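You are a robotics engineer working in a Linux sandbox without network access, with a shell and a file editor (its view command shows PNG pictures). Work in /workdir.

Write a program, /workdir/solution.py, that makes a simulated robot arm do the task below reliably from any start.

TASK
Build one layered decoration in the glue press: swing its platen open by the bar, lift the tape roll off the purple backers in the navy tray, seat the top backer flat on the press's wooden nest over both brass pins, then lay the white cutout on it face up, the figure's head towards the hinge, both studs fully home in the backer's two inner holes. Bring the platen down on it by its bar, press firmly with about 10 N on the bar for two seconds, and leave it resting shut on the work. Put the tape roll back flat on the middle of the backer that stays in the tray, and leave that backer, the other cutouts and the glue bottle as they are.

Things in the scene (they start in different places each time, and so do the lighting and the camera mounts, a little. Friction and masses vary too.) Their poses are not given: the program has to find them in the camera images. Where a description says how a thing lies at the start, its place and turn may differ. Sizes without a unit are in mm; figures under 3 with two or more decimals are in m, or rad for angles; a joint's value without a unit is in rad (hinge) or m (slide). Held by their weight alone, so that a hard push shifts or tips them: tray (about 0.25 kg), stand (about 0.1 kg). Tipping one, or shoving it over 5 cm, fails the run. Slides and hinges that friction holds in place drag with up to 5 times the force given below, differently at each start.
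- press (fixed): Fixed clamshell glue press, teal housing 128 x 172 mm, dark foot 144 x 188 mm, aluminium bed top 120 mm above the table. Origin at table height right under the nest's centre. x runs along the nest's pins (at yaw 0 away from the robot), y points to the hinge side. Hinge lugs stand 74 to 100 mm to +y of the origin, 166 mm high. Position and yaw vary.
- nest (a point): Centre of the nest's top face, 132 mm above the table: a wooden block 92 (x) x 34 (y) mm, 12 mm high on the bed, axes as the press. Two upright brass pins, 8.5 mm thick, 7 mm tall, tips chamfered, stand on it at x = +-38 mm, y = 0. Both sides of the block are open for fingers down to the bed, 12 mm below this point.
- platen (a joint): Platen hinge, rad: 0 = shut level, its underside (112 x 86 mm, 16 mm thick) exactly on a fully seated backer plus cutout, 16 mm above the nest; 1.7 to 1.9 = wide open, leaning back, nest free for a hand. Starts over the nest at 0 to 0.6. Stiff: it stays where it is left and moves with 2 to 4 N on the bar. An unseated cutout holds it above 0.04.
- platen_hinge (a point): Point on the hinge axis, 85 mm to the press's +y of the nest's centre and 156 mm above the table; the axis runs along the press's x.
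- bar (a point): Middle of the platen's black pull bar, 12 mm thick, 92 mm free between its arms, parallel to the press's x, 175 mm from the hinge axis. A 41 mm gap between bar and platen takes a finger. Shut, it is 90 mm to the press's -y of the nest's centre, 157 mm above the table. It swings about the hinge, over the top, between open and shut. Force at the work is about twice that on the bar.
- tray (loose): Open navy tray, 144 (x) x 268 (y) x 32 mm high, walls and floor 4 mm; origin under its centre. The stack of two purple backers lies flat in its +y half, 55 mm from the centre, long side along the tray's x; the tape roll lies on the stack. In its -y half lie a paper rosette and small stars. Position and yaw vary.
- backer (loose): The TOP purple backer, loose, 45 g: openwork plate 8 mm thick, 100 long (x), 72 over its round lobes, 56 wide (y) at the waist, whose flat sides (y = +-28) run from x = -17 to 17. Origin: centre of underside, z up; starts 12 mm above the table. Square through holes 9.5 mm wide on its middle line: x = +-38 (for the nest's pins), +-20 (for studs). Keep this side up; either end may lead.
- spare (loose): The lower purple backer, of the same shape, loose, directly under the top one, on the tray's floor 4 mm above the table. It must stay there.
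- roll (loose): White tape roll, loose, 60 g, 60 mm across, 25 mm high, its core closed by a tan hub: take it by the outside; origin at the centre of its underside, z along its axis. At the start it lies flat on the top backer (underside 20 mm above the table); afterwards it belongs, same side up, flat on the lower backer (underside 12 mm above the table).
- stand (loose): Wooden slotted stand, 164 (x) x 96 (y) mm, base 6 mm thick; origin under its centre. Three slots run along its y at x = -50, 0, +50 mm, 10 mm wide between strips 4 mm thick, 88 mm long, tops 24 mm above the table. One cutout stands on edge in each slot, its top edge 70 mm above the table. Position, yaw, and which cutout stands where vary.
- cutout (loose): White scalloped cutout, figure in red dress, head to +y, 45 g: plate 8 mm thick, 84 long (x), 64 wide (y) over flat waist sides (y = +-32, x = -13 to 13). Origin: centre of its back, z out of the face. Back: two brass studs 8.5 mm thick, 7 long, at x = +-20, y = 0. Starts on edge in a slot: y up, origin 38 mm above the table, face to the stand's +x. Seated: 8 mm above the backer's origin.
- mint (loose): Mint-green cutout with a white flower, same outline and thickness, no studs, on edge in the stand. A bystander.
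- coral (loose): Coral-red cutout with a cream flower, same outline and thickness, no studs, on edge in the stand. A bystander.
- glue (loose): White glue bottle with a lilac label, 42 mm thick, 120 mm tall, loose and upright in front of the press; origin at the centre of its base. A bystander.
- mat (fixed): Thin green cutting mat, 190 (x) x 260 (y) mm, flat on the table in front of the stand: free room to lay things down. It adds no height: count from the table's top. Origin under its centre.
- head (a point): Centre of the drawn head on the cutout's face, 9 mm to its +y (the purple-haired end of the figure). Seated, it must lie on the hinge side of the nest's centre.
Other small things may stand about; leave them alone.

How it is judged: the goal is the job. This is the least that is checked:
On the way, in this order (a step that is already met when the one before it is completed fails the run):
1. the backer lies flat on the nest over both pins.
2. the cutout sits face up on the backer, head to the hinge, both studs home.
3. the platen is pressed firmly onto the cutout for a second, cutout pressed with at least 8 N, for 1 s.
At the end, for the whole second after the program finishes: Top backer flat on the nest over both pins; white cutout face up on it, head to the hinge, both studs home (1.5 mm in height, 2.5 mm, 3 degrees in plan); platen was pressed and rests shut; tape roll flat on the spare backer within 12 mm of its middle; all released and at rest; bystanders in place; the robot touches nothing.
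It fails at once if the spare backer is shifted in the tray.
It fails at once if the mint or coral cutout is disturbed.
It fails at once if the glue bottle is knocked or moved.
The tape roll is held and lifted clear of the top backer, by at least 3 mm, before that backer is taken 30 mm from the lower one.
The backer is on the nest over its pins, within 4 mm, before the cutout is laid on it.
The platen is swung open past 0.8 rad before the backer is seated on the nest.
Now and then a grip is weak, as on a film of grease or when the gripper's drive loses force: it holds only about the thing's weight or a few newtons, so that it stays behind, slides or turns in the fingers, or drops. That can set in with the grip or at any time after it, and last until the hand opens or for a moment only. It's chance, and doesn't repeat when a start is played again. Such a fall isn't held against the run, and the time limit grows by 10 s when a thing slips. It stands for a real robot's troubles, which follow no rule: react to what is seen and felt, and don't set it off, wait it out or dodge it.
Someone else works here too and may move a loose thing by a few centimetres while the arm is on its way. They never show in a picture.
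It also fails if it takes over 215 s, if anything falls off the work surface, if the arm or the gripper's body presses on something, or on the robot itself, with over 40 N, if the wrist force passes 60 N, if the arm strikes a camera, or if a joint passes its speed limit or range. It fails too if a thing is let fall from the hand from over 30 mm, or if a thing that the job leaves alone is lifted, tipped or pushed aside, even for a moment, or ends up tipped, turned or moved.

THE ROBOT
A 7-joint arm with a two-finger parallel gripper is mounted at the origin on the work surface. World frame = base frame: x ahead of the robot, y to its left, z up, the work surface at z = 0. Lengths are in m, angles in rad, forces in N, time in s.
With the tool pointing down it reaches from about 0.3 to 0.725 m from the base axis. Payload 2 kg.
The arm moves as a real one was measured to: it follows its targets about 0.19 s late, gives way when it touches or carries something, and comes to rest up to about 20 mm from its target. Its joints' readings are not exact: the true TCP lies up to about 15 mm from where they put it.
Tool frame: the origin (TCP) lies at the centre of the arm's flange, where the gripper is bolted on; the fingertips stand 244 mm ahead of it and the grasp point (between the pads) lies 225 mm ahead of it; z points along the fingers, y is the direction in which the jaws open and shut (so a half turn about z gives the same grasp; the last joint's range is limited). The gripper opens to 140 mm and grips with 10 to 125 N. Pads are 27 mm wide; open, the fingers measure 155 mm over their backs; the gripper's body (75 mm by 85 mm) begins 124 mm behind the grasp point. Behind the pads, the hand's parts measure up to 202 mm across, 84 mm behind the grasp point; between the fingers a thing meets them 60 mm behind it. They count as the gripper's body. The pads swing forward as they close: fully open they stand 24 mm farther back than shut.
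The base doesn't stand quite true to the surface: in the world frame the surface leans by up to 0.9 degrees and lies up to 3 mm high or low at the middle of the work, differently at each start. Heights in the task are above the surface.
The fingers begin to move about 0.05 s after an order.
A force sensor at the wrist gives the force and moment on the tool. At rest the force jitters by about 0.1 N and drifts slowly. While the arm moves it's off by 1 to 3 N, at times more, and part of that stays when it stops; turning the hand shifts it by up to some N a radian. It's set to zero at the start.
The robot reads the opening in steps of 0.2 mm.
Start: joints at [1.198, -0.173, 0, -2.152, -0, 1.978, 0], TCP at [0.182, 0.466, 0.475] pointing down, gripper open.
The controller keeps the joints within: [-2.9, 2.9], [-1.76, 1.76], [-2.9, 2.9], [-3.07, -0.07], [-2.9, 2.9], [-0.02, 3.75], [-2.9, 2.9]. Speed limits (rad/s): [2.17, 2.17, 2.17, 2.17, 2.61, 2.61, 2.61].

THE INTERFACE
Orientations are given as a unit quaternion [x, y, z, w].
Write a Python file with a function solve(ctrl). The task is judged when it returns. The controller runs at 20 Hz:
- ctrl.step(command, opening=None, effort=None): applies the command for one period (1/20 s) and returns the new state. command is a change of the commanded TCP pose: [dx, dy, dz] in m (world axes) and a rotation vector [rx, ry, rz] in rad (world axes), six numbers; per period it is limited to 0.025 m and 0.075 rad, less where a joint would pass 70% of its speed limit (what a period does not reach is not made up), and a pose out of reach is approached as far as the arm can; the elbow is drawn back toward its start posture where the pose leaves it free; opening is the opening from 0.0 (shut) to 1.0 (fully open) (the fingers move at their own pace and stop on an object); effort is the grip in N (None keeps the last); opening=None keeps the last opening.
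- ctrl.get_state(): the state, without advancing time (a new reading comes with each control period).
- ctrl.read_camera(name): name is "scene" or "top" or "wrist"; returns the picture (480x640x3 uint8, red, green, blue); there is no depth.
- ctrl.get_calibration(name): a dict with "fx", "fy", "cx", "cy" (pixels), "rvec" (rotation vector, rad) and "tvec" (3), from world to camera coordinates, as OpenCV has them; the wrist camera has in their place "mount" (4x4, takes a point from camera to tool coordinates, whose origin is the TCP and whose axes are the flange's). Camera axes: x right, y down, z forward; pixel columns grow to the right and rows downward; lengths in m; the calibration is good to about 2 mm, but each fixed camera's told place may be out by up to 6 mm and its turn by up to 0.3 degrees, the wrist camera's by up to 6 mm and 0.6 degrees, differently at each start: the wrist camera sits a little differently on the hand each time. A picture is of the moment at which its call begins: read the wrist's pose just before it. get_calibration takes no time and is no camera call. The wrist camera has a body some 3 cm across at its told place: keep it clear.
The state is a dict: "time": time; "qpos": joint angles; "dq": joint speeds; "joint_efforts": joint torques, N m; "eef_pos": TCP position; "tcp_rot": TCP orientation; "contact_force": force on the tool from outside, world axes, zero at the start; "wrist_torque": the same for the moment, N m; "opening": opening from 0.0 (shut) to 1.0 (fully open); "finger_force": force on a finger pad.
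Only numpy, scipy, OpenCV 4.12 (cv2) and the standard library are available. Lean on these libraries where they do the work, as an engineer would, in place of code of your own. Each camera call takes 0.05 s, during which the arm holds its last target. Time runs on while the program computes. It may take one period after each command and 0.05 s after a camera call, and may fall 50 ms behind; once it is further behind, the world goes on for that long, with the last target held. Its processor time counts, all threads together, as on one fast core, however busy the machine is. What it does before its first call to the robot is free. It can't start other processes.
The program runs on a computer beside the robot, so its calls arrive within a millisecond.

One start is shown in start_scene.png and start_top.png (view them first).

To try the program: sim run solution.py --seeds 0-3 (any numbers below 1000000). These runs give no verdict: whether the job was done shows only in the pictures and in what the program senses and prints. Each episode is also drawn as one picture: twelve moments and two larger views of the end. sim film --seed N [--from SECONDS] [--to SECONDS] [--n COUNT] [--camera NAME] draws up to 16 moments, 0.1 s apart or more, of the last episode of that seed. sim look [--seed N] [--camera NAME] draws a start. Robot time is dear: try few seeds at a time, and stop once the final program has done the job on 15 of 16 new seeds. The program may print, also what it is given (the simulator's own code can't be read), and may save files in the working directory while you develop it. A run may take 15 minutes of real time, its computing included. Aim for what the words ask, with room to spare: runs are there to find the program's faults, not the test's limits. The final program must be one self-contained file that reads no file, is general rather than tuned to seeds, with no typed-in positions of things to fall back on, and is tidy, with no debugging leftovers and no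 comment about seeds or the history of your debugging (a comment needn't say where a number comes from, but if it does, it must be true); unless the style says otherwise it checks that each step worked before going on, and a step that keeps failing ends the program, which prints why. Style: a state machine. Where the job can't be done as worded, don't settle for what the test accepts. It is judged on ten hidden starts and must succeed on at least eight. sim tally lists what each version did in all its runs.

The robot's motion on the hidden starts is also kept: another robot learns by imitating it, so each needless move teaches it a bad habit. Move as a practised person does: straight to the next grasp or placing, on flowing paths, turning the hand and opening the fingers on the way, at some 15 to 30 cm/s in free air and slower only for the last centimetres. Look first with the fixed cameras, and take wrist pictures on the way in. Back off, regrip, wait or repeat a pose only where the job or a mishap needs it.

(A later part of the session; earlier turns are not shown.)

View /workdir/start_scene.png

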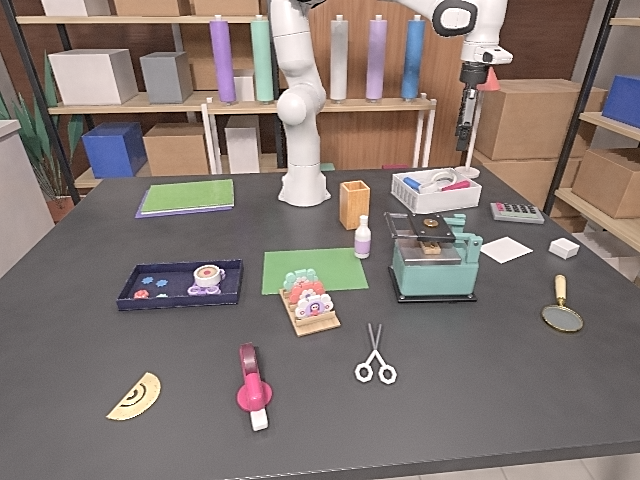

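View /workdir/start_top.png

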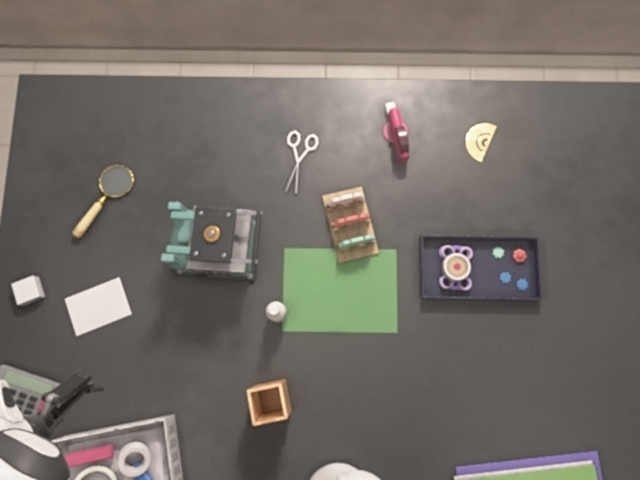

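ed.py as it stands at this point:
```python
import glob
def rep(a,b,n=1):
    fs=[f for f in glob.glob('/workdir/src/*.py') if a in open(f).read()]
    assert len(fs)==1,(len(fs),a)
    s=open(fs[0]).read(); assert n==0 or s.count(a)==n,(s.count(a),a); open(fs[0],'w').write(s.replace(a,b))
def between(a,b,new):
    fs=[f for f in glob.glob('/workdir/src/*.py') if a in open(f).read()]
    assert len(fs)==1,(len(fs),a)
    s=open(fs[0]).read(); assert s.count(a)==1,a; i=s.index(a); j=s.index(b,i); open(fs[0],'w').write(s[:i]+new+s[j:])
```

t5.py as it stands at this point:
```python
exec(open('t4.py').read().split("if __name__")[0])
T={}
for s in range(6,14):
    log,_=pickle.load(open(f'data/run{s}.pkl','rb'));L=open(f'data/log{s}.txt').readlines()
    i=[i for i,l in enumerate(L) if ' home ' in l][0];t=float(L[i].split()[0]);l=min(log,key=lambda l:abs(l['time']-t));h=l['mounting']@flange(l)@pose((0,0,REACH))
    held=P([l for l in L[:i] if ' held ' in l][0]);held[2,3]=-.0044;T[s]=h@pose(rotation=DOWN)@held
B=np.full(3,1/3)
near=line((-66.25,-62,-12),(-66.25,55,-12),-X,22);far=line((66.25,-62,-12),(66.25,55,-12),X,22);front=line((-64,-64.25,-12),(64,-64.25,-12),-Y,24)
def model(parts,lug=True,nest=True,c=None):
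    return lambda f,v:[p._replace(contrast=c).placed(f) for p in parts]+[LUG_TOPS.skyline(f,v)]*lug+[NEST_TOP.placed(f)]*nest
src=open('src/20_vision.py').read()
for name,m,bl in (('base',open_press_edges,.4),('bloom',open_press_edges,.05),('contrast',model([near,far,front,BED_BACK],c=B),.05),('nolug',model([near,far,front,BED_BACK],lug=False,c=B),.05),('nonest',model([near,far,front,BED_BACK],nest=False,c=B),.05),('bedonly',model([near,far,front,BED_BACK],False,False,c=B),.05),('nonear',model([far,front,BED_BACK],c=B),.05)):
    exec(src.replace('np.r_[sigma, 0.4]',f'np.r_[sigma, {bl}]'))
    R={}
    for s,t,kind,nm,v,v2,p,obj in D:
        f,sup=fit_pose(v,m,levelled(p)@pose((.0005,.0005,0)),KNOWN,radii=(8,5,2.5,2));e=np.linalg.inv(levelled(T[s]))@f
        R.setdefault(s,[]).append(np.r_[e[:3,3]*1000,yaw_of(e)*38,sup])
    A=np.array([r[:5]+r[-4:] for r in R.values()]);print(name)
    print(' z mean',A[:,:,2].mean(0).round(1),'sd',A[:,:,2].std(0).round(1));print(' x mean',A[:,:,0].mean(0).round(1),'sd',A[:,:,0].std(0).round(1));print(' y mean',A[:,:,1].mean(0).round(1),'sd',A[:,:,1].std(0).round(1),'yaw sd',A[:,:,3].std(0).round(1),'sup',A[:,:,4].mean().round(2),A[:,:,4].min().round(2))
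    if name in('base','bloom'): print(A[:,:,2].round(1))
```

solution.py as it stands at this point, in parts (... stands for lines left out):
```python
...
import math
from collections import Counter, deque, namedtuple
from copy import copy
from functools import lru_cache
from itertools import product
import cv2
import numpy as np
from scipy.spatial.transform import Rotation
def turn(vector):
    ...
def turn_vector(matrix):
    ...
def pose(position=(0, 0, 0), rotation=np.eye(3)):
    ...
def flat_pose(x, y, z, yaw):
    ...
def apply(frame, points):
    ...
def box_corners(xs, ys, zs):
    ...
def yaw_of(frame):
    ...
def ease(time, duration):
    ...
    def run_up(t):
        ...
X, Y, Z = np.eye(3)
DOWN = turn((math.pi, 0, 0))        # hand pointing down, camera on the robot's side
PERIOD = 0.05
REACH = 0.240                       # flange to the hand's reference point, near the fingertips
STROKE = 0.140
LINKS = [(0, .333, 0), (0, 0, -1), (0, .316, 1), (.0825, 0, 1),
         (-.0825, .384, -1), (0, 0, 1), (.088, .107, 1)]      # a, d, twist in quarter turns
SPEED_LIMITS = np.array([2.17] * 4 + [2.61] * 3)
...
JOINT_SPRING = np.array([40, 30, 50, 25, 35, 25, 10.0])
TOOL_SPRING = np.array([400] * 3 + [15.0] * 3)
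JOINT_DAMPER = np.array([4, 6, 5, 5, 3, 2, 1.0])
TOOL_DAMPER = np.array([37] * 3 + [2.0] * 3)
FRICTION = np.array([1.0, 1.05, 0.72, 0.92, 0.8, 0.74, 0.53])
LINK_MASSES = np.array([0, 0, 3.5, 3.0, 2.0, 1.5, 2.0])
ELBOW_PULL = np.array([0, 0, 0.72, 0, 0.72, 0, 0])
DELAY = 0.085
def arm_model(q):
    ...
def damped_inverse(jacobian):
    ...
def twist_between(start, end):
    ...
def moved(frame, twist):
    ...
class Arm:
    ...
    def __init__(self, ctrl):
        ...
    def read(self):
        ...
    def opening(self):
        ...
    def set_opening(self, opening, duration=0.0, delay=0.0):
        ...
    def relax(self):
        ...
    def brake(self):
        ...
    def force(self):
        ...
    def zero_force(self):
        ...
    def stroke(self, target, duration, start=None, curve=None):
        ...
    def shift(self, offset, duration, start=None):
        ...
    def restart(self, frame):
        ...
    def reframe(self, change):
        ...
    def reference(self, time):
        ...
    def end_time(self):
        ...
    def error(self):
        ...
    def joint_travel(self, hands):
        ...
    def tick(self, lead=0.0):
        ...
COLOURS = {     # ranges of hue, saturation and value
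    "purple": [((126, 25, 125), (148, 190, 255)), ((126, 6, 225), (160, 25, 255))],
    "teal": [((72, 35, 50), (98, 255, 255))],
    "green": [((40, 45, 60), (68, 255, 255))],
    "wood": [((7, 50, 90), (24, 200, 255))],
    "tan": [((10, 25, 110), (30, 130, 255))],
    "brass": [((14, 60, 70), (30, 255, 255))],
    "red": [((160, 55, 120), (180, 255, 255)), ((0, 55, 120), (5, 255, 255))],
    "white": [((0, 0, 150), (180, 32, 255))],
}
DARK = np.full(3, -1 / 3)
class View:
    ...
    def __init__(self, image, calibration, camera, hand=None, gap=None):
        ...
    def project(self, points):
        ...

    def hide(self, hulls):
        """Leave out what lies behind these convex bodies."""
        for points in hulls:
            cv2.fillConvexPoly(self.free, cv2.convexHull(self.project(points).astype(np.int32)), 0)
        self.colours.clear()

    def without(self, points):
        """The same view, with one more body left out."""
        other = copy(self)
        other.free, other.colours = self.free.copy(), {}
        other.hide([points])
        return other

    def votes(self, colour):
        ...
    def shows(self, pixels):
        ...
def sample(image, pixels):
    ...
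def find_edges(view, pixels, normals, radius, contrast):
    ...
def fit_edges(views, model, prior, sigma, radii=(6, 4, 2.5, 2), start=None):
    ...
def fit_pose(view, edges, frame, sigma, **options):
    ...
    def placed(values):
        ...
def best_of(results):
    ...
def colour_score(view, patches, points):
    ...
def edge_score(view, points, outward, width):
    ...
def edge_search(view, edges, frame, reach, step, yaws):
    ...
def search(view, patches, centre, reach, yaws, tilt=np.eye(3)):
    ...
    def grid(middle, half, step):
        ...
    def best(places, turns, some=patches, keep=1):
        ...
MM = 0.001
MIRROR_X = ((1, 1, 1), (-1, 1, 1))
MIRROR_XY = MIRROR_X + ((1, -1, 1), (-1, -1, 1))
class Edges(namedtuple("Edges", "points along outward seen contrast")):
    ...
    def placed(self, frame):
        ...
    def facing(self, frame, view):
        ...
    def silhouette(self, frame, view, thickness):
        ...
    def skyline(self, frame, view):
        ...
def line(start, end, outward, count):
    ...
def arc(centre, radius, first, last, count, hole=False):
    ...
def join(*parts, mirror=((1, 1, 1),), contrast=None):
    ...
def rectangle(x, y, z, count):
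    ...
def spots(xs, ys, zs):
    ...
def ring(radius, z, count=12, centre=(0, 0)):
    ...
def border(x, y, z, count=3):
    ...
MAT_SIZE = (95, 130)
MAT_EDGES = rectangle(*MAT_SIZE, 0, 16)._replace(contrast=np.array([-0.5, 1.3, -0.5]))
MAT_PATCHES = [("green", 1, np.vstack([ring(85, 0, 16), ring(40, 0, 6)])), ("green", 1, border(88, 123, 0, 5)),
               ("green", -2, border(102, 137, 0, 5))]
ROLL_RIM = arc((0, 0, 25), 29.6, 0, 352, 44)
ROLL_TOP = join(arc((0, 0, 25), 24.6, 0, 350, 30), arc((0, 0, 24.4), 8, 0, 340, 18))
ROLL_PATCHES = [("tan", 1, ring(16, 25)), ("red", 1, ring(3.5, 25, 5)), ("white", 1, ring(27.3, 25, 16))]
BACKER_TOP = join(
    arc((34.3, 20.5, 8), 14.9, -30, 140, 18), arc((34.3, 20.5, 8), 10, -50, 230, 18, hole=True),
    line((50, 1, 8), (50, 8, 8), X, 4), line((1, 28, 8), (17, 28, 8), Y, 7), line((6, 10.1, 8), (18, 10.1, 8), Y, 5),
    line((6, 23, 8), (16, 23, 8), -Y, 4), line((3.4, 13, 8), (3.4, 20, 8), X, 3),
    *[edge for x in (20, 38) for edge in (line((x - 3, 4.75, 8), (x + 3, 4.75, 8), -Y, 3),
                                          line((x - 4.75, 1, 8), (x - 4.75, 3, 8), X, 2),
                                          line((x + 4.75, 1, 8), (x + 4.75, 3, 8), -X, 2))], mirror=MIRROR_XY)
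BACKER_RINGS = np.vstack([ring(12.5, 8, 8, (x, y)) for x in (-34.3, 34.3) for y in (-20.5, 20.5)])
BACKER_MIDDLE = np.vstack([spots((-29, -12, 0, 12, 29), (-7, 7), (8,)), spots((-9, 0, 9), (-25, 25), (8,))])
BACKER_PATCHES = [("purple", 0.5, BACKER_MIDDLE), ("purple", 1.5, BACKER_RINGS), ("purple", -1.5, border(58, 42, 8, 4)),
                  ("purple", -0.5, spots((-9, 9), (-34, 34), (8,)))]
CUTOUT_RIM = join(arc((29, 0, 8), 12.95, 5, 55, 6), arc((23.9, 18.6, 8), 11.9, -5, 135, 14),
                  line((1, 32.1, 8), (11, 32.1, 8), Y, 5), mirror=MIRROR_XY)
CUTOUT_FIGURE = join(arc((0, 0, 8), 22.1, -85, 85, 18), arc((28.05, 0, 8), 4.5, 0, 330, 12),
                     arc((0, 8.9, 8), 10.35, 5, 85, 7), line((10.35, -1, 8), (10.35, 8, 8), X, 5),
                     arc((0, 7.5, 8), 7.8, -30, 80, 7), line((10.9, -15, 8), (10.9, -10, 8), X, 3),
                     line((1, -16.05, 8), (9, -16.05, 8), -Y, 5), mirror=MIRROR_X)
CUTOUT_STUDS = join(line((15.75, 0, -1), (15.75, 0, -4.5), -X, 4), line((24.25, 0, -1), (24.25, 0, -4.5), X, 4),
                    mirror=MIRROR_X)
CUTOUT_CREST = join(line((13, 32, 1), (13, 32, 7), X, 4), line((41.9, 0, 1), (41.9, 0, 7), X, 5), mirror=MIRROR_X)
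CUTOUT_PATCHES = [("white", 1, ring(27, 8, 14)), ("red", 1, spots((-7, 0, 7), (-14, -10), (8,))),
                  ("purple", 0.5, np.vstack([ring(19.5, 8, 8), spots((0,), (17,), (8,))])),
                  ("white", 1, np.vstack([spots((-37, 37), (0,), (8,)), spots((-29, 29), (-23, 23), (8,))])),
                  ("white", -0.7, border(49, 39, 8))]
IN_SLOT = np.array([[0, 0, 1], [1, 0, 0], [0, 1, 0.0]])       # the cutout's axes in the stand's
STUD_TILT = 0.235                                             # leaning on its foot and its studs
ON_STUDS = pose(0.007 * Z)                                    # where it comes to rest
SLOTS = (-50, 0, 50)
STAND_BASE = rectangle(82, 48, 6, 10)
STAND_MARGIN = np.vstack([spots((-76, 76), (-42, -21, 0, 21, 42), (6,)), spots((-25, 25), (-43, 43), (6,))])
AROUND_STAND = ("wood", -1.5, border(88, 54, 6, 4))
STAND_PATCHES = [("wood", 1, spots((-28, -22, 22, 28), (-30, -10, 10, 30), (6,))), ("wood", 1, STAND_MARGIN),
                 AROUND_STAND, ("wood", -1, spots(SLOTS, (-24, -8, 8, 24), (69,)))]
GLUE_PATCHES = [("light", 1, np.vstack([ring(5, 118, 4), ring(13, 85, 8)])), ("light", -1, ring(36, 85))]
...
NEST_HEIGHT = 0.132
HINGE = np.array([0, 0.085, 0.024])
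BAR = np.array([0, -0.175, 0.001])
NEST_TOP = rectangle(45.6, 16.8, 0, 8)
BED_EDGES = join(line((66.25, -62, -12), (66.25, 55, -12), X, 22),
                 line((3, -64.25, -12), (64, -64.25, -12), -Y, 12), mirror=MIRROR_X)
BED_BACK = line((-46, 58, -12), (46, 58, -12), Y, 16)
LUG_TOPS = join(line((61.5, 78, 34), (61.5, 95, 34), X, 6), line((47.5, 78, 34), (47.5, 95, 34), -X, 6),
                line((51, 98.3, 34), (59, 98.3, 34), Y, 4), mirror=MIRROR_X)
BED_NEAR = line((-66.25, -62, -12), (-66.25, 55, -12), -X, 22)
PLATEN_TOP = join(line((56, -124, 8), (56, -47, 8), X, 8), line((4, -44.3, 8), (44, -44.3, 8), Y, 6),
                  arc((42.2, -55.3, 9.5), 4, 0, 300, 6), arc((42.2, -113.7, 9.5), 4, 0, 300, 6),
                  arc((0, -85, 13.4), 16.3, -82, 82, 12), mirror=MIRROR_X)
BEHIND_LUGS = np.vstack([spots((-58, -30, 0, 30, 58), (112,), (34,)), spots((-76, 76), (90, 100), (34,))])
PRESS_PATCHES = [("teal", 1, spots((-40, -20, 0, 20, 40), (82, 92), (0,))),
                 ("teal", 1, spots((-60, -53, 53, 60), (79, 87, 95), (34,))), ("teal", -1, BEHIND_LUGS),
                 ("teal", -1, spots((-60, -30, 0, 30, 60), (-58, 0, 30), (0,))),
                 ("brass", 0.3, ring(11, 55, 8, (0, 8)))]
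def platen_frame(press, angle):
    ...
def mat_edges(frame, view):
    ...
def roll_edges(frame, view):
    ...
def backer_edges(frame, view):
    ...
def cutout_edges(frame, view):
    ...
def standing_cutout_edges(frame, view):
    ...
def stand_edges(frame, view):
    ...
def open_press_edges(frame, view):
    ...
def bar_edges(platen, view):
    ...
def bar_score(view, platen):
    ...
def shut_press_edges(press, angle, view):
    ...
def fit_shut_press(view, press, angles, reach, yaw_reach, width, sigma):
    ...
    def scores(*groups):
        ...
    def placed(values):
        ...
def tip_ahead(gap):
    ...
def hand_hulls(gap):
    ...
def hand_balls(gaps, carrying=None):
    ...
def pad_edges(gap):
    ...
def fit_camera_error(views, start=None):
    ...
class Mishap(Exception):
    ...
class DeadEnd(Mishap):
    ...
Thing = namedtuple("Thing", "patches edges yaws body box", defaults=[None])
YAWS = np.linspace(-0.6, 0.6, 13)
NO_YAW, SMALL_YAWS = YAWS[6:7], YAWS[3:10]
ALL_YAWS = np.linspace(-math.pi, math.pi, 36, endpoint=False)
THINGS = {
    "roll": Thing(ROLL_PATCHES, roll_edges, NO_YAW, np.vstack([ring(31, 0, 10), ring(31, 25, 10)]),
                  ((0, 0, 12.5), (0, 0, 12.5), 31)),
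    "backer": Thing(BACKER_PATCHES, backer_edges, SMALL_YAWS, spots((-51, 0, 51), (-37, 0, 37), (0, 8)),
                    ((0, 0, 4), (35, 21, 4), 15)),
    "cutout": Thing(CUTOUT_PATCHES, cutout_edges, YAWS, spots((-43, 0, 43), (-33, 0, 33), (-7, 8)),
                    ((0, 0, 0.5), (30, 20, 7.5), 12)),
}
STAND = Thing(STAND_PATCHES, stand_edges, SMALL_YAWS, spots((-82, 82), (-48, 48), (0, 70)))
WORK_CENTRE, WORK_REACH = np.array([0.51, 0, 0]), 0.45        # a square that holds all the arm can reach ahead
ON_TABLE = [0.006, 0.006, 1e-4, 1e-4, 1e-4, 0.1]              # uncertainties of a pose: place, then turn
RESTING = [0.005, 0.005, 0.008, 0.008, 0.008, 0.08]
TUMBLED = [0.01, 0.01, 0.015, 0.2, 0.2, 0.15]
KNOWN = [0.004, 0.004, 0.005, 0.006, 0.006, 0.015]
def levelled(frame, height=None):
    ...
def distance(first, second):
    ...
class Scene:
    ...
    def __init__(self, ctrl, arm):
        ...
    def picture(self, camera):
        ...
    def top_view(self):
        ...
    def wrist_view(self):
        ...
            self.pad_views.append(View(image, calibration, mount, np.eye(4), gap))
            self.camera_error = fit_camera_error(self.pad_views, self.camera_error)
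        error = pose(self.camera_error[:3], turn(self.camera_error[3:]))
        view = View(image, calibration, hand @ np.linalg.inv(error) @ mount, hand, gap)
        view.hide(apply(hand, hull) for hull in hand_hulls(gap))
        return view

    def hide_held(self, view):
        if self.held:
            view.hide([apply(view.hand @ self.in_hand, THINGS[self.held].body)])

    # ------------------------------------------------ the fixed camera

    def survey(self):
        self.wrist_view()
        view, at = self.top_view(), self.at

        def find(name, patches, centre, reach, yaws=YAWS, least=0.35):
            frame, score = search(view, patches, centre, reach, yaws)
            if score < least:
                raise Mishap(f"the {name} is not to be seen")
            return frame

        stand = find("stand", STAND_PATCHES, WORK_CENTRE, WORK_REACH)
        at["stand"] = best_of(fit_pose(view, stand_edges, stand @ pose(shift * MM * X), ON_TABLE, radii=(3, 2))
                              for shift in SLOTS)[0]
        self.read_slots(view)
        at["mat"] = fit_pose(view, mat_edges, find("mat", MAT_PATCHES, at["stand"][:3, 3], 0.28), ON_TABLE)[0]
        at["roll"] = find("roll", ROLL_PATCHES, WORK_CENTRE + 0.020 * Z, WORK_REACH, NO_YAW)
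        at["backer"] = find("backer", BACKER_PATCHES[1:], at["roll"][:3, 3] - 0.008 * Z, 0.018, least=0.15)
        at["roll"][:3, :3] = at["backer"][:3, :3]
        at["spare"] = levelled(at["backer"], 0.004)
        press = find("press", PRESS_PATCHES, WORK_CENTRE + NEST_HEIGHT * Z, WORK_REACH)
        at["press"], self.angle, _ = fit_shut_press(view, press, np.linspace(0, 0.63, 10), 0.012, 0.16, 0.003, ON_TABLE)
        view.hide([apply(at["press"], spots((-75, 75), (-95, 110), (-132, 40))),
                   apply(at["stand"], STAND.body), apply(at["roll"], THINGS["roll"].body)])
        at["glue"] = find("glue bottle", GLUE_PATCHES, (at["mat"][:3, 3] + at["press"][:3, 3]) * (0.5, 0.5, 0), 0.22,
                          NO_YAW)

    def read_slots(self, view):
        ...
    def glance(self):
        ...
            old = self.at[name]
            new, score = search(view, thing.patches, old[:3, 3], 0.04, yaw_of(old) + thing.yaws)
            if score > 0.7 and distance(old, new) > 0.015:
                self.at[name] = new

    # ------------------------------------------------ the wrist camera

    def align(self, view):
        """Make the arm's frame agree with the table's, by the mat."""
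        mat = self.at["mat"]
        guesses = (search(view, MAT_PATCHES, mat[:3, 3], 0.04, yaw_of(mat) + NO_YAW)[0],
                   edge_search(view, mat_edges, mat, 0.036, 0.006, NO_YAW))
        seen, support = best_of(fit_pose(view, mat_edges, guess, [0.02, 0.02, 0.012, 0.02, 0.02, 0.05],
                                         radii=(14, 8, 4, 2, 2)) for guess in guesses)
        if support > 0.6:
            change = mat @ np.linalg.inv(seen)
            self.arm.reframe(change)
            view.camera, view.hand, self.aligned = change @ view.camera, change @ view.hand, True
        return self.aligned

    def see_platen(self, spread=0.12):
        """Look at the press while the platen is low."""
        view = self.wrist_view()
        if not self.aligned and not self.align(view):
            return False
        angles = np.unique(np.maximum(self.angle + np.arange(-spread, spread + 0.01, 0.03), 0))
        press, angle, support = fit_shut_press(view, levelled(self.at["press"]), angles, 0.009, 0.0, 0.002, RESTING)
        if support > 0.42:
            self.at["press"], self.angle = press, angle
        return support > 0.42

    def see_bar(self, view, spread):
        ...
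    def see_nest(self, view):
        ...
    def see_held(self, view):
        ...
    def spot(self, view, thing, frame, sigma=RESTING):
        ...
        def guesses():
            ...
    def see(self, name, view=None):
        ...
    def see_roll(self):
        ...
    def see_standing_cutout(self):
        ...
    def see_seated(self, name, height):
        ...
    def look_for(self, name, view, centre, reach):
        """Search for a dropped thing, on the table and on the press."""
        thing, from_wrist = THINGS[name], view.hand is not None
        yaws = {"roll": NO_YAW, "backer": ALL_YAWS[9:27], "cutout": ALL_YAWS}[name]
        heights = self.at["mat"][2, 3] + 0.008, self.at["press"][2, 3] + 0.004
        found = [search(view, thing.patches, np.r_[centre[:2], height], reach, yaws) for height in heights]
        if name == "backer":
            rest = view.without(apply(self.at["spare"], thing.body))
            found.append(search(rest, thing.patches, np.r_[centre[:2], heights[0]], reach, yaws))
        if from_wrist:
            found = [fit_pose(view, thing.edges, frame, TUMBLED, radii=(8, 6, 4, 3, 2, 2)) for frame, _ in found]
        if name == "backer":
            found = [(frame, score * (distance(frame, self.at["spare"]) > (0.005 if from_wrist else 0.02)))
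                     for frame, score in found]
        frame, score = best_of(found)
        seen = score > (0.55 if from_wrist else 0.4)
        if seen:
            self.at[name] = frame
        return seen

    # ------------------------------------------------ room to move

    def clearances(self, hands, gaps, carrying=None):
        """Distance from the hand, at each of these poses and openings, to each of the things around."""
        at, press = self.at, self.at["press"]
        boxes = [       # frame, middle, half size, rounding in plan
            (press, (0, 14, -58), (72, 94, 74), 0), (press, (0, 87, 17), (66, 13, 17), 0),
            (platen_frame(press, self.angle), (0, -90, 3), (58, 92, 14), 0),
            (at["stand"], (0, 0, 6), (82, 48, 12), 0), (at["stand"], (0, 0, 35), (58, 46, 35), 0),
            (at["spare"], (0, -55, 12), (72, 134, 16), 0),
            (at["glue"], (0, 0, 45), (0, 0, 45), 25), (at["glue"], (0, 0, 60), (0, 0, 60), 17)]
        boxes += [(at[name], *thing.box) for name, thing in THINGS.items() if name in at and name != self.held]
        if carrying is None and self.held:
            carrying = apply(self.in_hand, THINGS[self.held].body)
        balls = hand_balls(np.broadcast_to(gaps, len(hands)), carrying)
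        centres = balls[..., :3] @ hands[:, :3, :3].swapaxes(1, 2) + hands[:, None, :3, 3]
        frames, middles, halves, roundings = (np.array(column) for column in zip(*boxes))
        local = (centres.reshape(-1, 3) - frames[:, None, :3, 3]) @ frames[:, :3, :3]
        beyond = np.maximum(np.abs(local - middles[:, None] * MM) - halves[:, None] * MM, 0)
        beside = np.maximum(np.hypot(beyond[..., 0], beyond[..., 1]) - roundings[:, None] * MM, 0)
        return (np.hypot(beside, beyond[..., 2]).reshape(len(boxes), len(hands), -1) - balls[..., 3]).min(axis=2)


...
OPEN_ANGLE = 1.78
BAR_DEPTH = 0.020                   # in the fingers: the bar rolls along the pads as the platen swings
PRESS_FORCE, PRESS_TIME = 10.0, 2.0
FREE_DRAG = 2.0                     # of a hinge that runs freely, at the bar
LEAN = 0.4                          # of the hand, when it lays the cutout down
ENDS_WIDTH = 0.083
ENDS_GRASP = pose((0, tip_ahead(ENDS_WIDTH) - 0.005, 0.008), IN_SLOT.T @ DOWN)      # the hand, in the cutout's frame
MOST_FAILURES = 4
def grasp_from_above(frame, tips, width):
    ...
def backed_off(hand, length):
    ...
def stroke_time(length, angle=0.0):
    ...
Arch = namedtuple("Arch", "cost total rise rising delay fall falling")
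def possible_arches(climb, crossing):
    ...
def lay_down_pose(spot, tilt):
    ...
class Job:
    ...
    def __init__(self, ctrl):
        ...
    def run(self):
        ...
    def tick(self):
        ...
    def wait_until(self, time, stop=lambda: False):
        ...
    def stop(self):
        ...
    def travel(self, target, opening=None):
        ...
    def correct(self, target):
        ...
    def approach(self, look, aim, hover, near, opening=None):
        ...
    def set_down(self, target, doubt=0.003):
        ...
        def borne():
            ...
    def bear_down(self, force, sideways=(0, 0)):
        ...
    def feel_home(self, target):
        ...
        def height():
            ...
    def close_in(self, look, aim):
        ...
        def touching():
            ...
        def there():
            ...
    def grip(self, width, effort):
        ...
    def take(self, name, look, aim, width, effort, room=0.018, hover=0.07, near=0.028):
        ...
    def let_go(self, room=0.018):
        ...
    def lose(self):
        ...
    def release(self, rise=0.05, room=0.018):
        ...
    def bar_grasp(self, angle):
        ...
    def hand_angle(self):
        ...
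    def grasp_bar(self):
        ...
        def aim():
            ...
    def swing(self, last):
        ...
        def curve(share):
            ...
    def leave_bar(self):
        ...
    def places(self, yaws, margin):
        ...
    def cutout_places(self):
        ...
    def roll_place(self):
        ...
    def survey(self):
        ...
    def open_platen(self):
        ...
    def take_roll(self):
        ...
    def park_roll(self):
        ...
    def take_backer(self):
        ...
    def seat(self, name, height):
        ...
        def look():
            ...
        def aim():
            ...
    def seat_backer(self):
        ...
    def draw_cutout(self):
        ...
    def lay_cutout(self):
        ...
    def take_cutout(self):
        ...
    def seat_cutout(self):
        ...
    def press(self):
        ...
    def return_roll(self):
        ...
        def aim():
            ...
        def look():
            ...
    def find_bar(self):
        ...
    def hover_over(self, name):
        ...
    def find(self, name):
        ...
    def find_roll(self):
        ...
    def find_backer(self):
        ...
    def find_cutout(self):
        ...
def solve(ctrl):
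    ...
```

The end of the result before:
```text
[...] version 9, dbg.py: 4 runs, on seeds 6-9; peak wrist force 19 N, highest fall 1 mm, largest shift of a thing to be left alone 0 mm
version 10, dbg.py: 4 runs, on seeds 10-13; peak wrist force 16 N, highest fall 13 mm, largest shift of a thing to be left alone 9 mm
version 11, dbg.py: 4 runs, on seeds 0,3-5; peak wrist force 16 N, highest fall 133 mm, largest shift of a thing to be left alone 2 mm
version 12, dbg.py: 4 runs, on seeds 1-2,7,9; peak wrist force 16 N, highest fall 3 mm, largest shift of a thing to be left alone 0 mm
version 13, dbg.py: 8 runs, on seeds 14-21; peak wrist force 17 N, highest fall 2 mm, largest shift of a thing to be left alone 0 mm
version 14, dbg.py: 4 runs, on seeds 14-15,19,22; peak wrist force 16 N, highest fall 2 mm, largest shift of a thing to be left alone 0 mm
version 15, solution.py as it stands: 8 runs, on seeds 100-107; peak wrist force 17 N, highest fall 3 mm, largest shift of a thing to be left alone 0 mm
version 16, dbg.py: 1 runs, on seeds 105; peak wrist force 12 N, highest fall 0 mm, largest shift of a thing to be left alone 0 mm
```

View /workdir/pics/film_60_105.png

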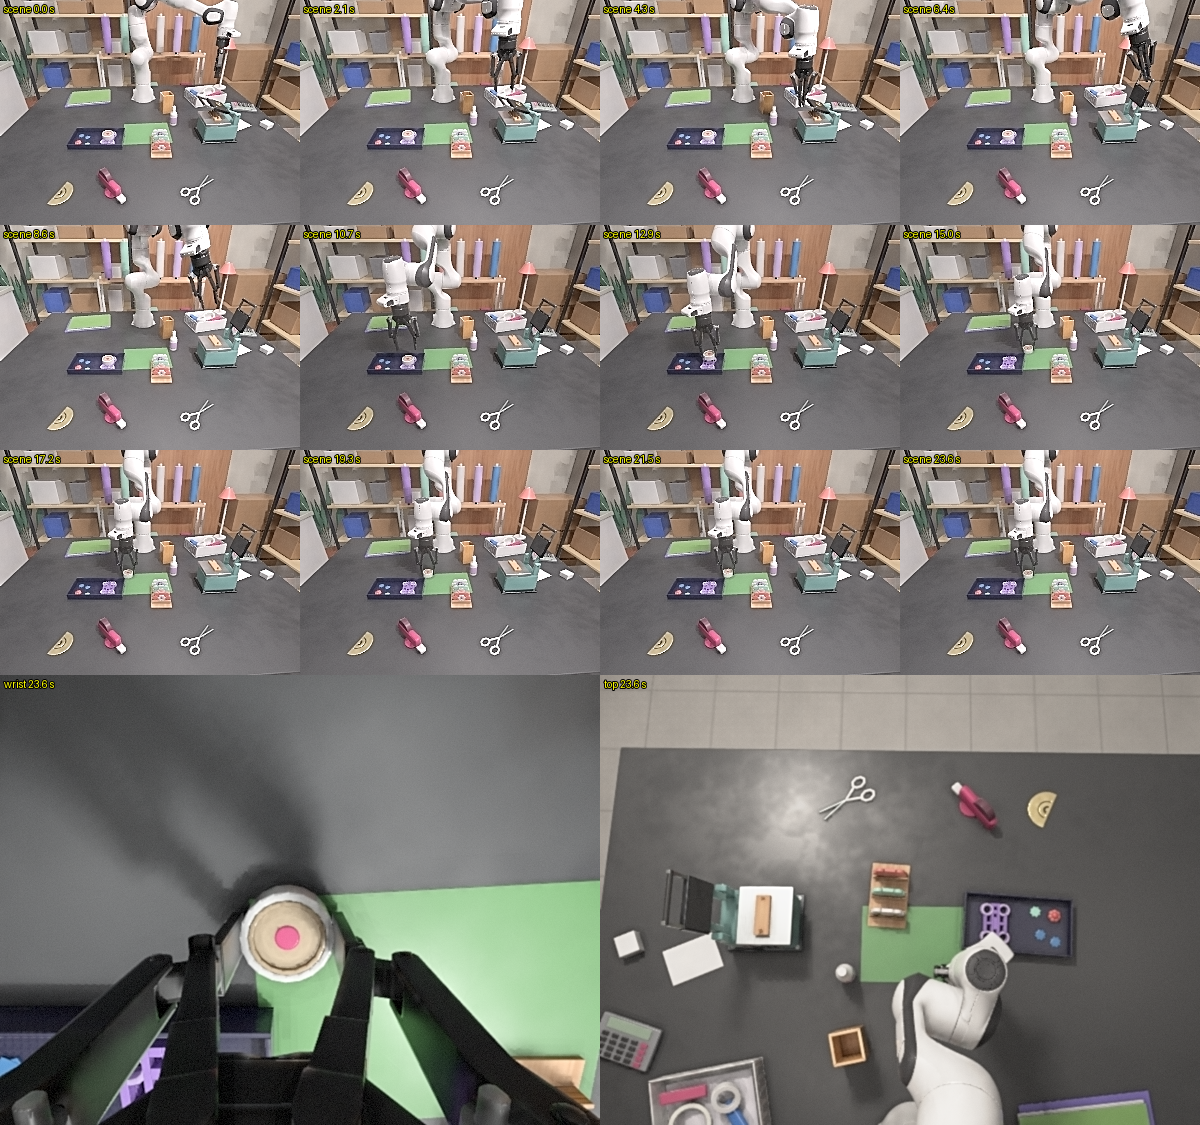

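```bash
cd /workdir && cat lib.py | head -60; cat > t9.py <<'E'
from lib import *
ims=[]
for s in (105,14,20):
    CLOCK[0]=type('a',(),{'get_state':lambda s:{'time':0}})()
    log,pics=pickle.load(open(f'data/run{s}.pkl','rb'));top=[p for p in pics if p['cam']=='top'][0]
    class C:
        def get_calibration(s,n): return top['cal']
    sc=Scene(C(),None);sc.wrist_view=lambda:0;sc.picture=lambda n:top['img'];sc.survey()
    tv=sc.top_view()
    V=runviews(s);M=log[-1]['mounting'];v=V[sorted(V)[1]];v.camera=np.linalg.inv(M)@v.camera
    sc.arm=type('a',(),{'reframe':lambda s,c:0})();v.hand=np.eye(4);sc.align(v);print(LINES[-1])
    for w in (tv,v):
        ims.append(zoom(w.image,0,0,640,480,1.4,pts=[w.project(mat_edges(sc.at['mat'],w)[0].points)]))
sheet(ims,2)
E
python3 t9.py
```

View /workdir/pics/a.png

```text
import glob,os
os.environ['OMP_NUM_THREADS']='1';os.environ['OPENBLAS_NUM_THREADS']='1'
for _f in sorted(glob.glob('/workdir/src/*.py')): exec(compile(open(_f).read(),_f,'exec'))
from u import *
np.set_printoptions(suppress=True,linewidth=200,precision=4)
def wview(img,cal,st,fix=np.eye(4)):
    h=flange(st)@pose((0,0,REACH)); v=View(img,cal,h@fix@pose((0,0,-REACH))@cal['mount'],h,st['opening']*.14); v.hide([apply(h,p) for p in hand_hulls(v.gap)]); return v
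def fview(img,cal): return View(img,cal,np.linalg.inv(pose(cal['tvec'],turn(cal['rvec']))))
def over(v,groups,s=5,size=None,hand=True):
    px=np.vstack([v.project(e.points)[e.seen] for e in groups])
    if hand: px=px[v.shows(px)]
    c=(px.min(0)+px.max(0))/2; w,h=size or (np.ptp(px,axis=0)+30).astype(int)
    x,y=int(np.clip(c[0]-w/2,0,640-w)),int(np.clip(c[1]-h/2,0,480-h))
    return zoom(v.image,x,y,w,h,s,pts=[px])
def sheet(ims,n,f='pics/a.png'):
    h=max(i.shape[0] for i in ims);w=max(i.shape[1] for i in ims)
    ims=[np.pad(i,((0,h-i.shape[0]),(0,w-i.shape[1]),(0,0))) for i in ims]
    while len(ims)%n: ims.append(ims[0]*0)
    cv2.imwrite(f,np.vstack([np.hstack(ims[i:i+n]) for i in range(0,len(ims),n)]))
FIX0=np.linalg.inv(pose([.0033,-.00134,-.0027],turn([-.0077,-.0006,-.0011])))
def views(f,fix=FIX0):
    log,pics=pickle.load(open(f,'rb'))
    return {p['name']:(wview(p['img'],p['cal'],p['st'],fix) if p.get('cam','wrist')=='wrist' else fview(p['img'],p['cal'])) for p in pics}
def rectv(v,F,a,b,s=8,grid=10):
    X,Y=np.meshgrid(np.arange(-a,a,1/s),np.arange(b,-b,-1/s)); P=apply(F,np.stack([X,Y,0*X],-1)/1000)
    o=cv2.remap(v.image,v.project(P).astype('f4'),None,cv2.INTER_CUBIC)[:,:,::-1].copy()
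    for x in range(-(a//grid)*grid,a,grid):
        cv2.putText(o,str(x),(int((x+a)*s),12),0,.4,(0,0,255))
        for y in range(-(b//grid)*grid,b,grid):
            cv2.drawMarker(o,(int((x+a)*s),int((b-y)*s)),(0,0,255),0,7); cv2.putText(o,str(y),(0,int((b-y)*s)),0,.4,(0,0,255))
    return o
exec(open('/workdir/note.txt').read())
def runviews(s):
    log,pics=pickle.load(open(f'data/run{s}.pkl','rb'));W=[p for p in pics if p['cam']=='wrist']
    pv=[View(p['img'],p['cal'],pose((0,0,-REACH))@p['cal']['mount'],np.eye(4),p['st']['opening']*.14) for p in W if p['st']['opening']>.46 and p['st']['finger_force']<1][:8]
    x=fit_camera_error(pv[:1]);x=fit_camera_error(pv,x);fix=np.linalg.inv(pose(x[:3],turn(x[3:])));M=log[-1]['mounting'];out={}
    for p in W:
        v=wview(p['img'],p['cal'],p['st'],fix);v.camera=M@v.camera;v.hand=M@v.hand;out[round(p['st']['time'],2)]=v
    return out
  0.00 align 0.651 [ 0.001 -0.01   0.023  0.001 -0.006 -0.021]
  0.00 align 0.658 [ 0.009 -0.011  0.009 -0.006 -0.006 -0.031]
  0.00 align 0.697 [ 0.009  0.001  0.008 -0.002 -0.015 -0.027]
```

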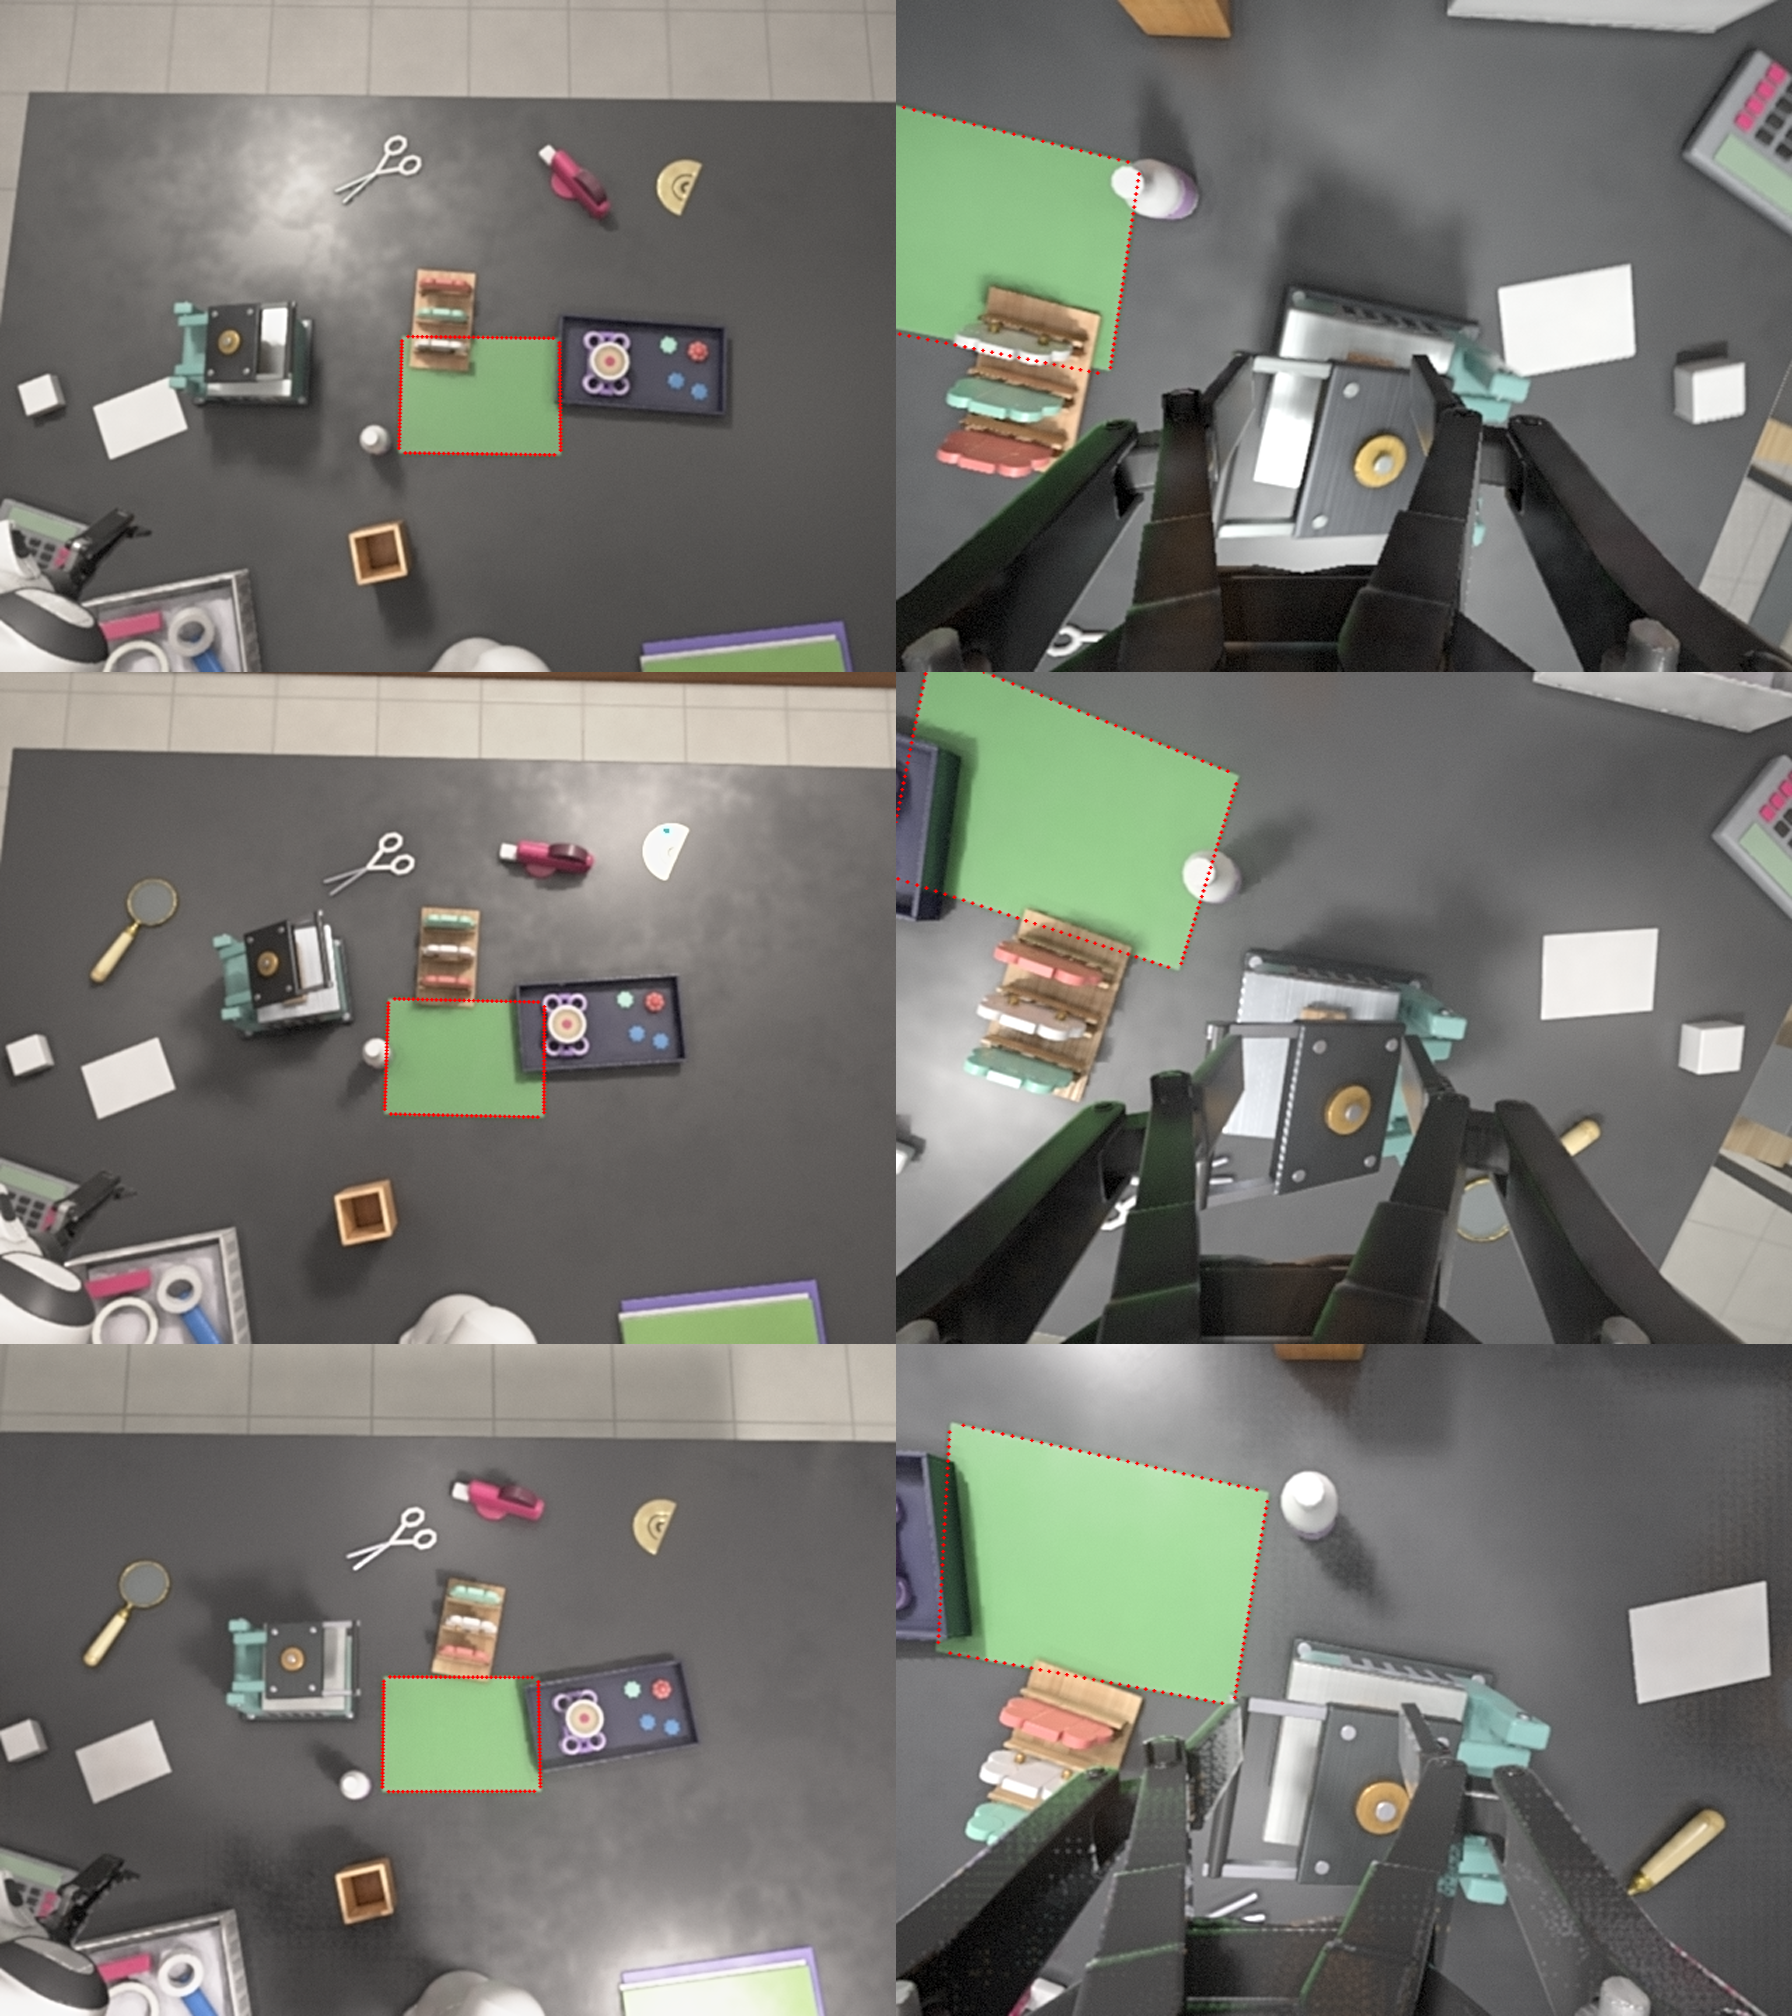

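```bash
cd /workdir && cat > p9.py <<'E'
from ed import *
between('''    def clearances(self, hands''','''        if carrying is None and self.held:''','''    def boxes(self):
        """What stands around, each as frame, middle, half size and rounding in plan."""
        at, press = self.at, self.at["press"]
        boxes = [(press, (0, 14, -58), (72, 94, 74), 0), (press, (0, 87, 17), (66, 13, 17), 0),
                 (platen_frame(press, self.angle), (0, -90, 3), (58, 92, 14), 0),
                 (at["stand"], (0, 0, 6), (82, 48, 12), 0), (at["stand"], (0, 0, 35), (58, 46, 35), 0),
                 (at["spare"], (0, -55, 12), (72, 134, 16), 0),
                 (at["glue"], (0, 0, 45), (0, 0, 45), 25), (at["glue"], (0, 0, 60), (0, 0, 60), 17)]
        return boxes + [(at[name], *thing.box) for name, thing in THINGS.items() if name in at and name != self.held]

    def clearances(self, hands, gaps, carrying=None):
        """Distance from the hand, at each of these poses and openings, to each of the things around."""
        boxes = self.boxes()
''')
rep('''    def hide_held(self, view):''','''    def mat_only(self, view):
        """The same view, without the things that may cover part of the mat."""
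        corners = spots((-1, 1), (-1, 1), (-1, 1))
        return view.without(apply(frame, np.multiply(middle, MM) + corners * np.add(half, (rounding + 6, rounding + 6, 0)))
                            for frame, middle, half, rounding in self.boxes())

    def hide_held(self, view):''')
rep('''    def without(self, points):
        """The same view, with one more body left out."""''','''    def without(self, hulls):
        """The same view, with more bodies left out."""''')
rep("other.hide([points])","other.hide(hulls)")
rep('''view.without(apply(self.at["spare"], thing.body))''','''view.without([apply(self.at["spare"], thing.body)])''')
rep('''        at["mat"] = fit_pose(view, mat_edges, find("mat", MAT_PATCHES, at["stand"][:3, 3], 0.28), ON_TABLE)[0]
''','''        mat = find("mat", MAT_PATCHES, at["stand"][:3, 3], 0.28)
''')
rep('''        at["glue"] = find("glue bottle", GLUE_PATCHES, (at["mat"][:3, 3] + at["press"][:3, 3]) * (0.5, 0.5, 0), 0.22,
                          NO_YAW)
''','''        at["glue"] = find("glue bottle", GLUE_PATCHES, (mat[:3, 3] + at["press"][:3, 3]) * (0.5, 0.5, 0), 0.22, NO_YAW)
        at["mat"] = fit_pose(self.mat_only(view), mat_edges, mat, ON_TABLE)[0]
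''')
between('''    def align(self, view):''','''    def see_platen''','''    def align(self, view):
        """Make the arm's frame agree with the table's, by the mat."""
        mat, clear = self.at["mat"], self.mat_only(view)
        guesses = (search(clear, MAT_PATCHES, mat[:3, 3], 0.04, yaw_of(mat) + NO_YAW)[0],
                   edge_search(clear, mat_edges, mat, 0.036, 0.006, NO_YAW))
        seen, support = best_of(fit_pose(clear, mat_edges, guess, [0.02, 0.02, 0.012, 0.02, 0.02, 0.05],
                                         radii=(14, 8, 4, 2, 2)) for guess in guesses)
        note("align", support, twist_between(mat, seen))
        if support > 0.6:
            change = mat @ np.linalg.inv(seen)
            self.arm.reframe(change)
            view.camera, view.hand, self.aligned = change @ view.camera, change @ view.hand, True
        return self.aligned

''')
E
python3 p9.py; cat > t10.py <<'E'
from lib import *
import re
for s in list(range(6,23))+[105]:
    CLOCK[0]=type('a',(),{'get_state':lambda s:{'time':0}})()
    log,pics=pickle.load(open(f'data/run{s}.pkl','rb'));top=[p for p in pics if p['cam']=='top'][0]
    class C:
        def get_calibration(s,n): return top['cal']
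    sc=Scene(C(),None);sc.wrist_view=lambda:0;sc.picture=lambda n:top['img'];sc.survey()
    V=runviews(s);M=log[-1]['mounting'];o=[]
    T=open(f'data/log{s}.txt').read()
    for k in (1,2):
        v=V[sorted(V)[k]];v.camera=np.linalg.inv(M)@v.camera
        sc.arm=type('a',(),{'reframe':lambda s,c:0})();v.hand=np.eye(4);sc.align(v);o.append(LINES[-1][13:])
    print(s,*o,'| was',re.search(r'align (.*)',T)[1][:28],re.search(r'down \[\s*\S+\s+\S+\s+(\S+)',T)[1])
E
python3 t10.py
```

```text
6 0.909 [ 0.01  -0.001  0.013  0.001 -0.006 -0.025] 0.911 [ 0.01  -0.002  0.012 -0.002 -0.001 -0.025] | was 0.731 [ 0.009 -0.001  0.013  -3.
7 0.909 [ 0.01  -0.003  0.01   0.006 -0.005 -0.023] 0.918 [ 0.01  -0.004  0.008  0.007 -0.002 -0.023] | was 0.789 [ 0.011 -0.003  0.01   -3.2
8 0.948 [ 0.007 -0.001  0.008  0.002 -0.014 -0.026] 0.950 [ 0.007 -0.001  0.007 -0.004 -0.014 -0.023] | was 0.797 [ 0.008 -0.002  0.009  -2.9
9 0.947 [ 0.001 -0.008  0.01  -0.013 -0.006 -0.02 ] 0.937 [ 0.    -0.007  0.011 -0.005  0.    -0.019] | was 0.950 [ 0.001 -0.008  0.011  -5.
10 0.961 [ 0.009 -0.007  0.011 -0.007 -0.011 -0.017] 0.962 [ 0.009 -0.008  0.01  -0.009 -0.01  -0.018] | was 0.962 [ 0.009 -0.009  0.012  -5.1
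11 0.928 [ 0.015 -0.002  0.006 -0.002 -0.004 -0.036] 0.942 [ 0.017 -0.002  0.005 -0.003 -0.005 -0.03 ] | was 0.882 [ 0.014 -0.002  0.006  -2.8
12 0.934 [ 0.007 -0.009  0.01  -0.003 -0.004 -0.029] 0.908 [ 0.007 -0.009  0.008 -0.003 -0.003 -0.031] | was 0.453 [ 0.007  0.02   0.011  0.4
13 0.926 [ 0.002 -0.007  0.01   0.    -0.001 -0.022] 0.938 [ 0.002 -0.008  0.009 -0.003 -0.002 -0.022] | was 0.768 [ 0.002 -0.008  0.01   -1.9
14 0.892 [ 0.009 -0.011  0.009 -0.005 -0.004 -0.032] 0.887 [ 0.009 -0.011  0.007 -0.014  0.001 -0.031] | was 0.658 [ 0.009 -0.011  0.009  -3.7
15 0.847 [ 0.009 -0.01   0.01   0.006 -0.001 -0.042] 0.925 [ 0.01  -0.011  0.005  0.002 -0.004 -0.031] | was 0.741 [ 0.01  -0.011  0.01   -6.
16 0.939 [ 0.012 -0.     0.011 -0.005 -0.016 -0.023] 0.949 [ 0.012 -0.001  0.011 -0.008 -0.013 -0.024] | was 0.837 [ 0.011 -0.     0.011  -0.9
17 0.923 [ 0.015 -0.011  0.009  0.003 -0.004 -0.02 ] 0.905 [ 0.015 -0.012  0.007  0.004 -0.001 -0.021] | was 0.747 [ 0.014 -0.011  0.01   -6.8
18 0.922 [ 0.007 -0.008  0.011 -0.003 -0.008 -0.024] 0.944 [ 0.007 -0.008  0.008 -0.006 -0.028 -0.02 ] | was 0.854 [ 0.006 -0.008  0.011  -4.5
19 0.946 [ 0.001 -0.013  0.009  0.003 -0.006 -0.039] 0.947 [ 0.001 -0.012  0.007  0.004 -0.005 -0.03 ] | was 0.946 [ 0.001 -0.013  0.009  -3.9
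20 0.920 [ 0.009  0.001  0.009 -0.004 -0.013 -0.027] 0.908 [ 0.01   0.001  0.007 -0.013 -0.001 -0.025] | was 0.508 [ 0.011 -0.001  0.001  8.2
21 0.909 [ 0.004 -0.008  0.011 -0.001 -0.005 -0.018] 0.918 [ 0.004 -0.009  0.011 -0.    -0.002 -0.019] | was 0.868 [ 0.004 -0.008  0.012  -1.
22 0.926 [ 0.01  -0.002  0.008 -0.002 -0.006 -0.013] 0.921 [ 0.01  -0.003  0.008 -0.007 -0.003 -0.013] | was 0.707 [ 0.01  -0.003  0.009  -2.8
105 0.891 [ 0.    -0.013  0.013 -0.001 -0.004 -0.02 ] 0.915 [ 0.001 -0.014  0.011 -0.001 -0.002 -0.015] | was 0.651 [ 0.001 -0.01   0.024  -13.8
```

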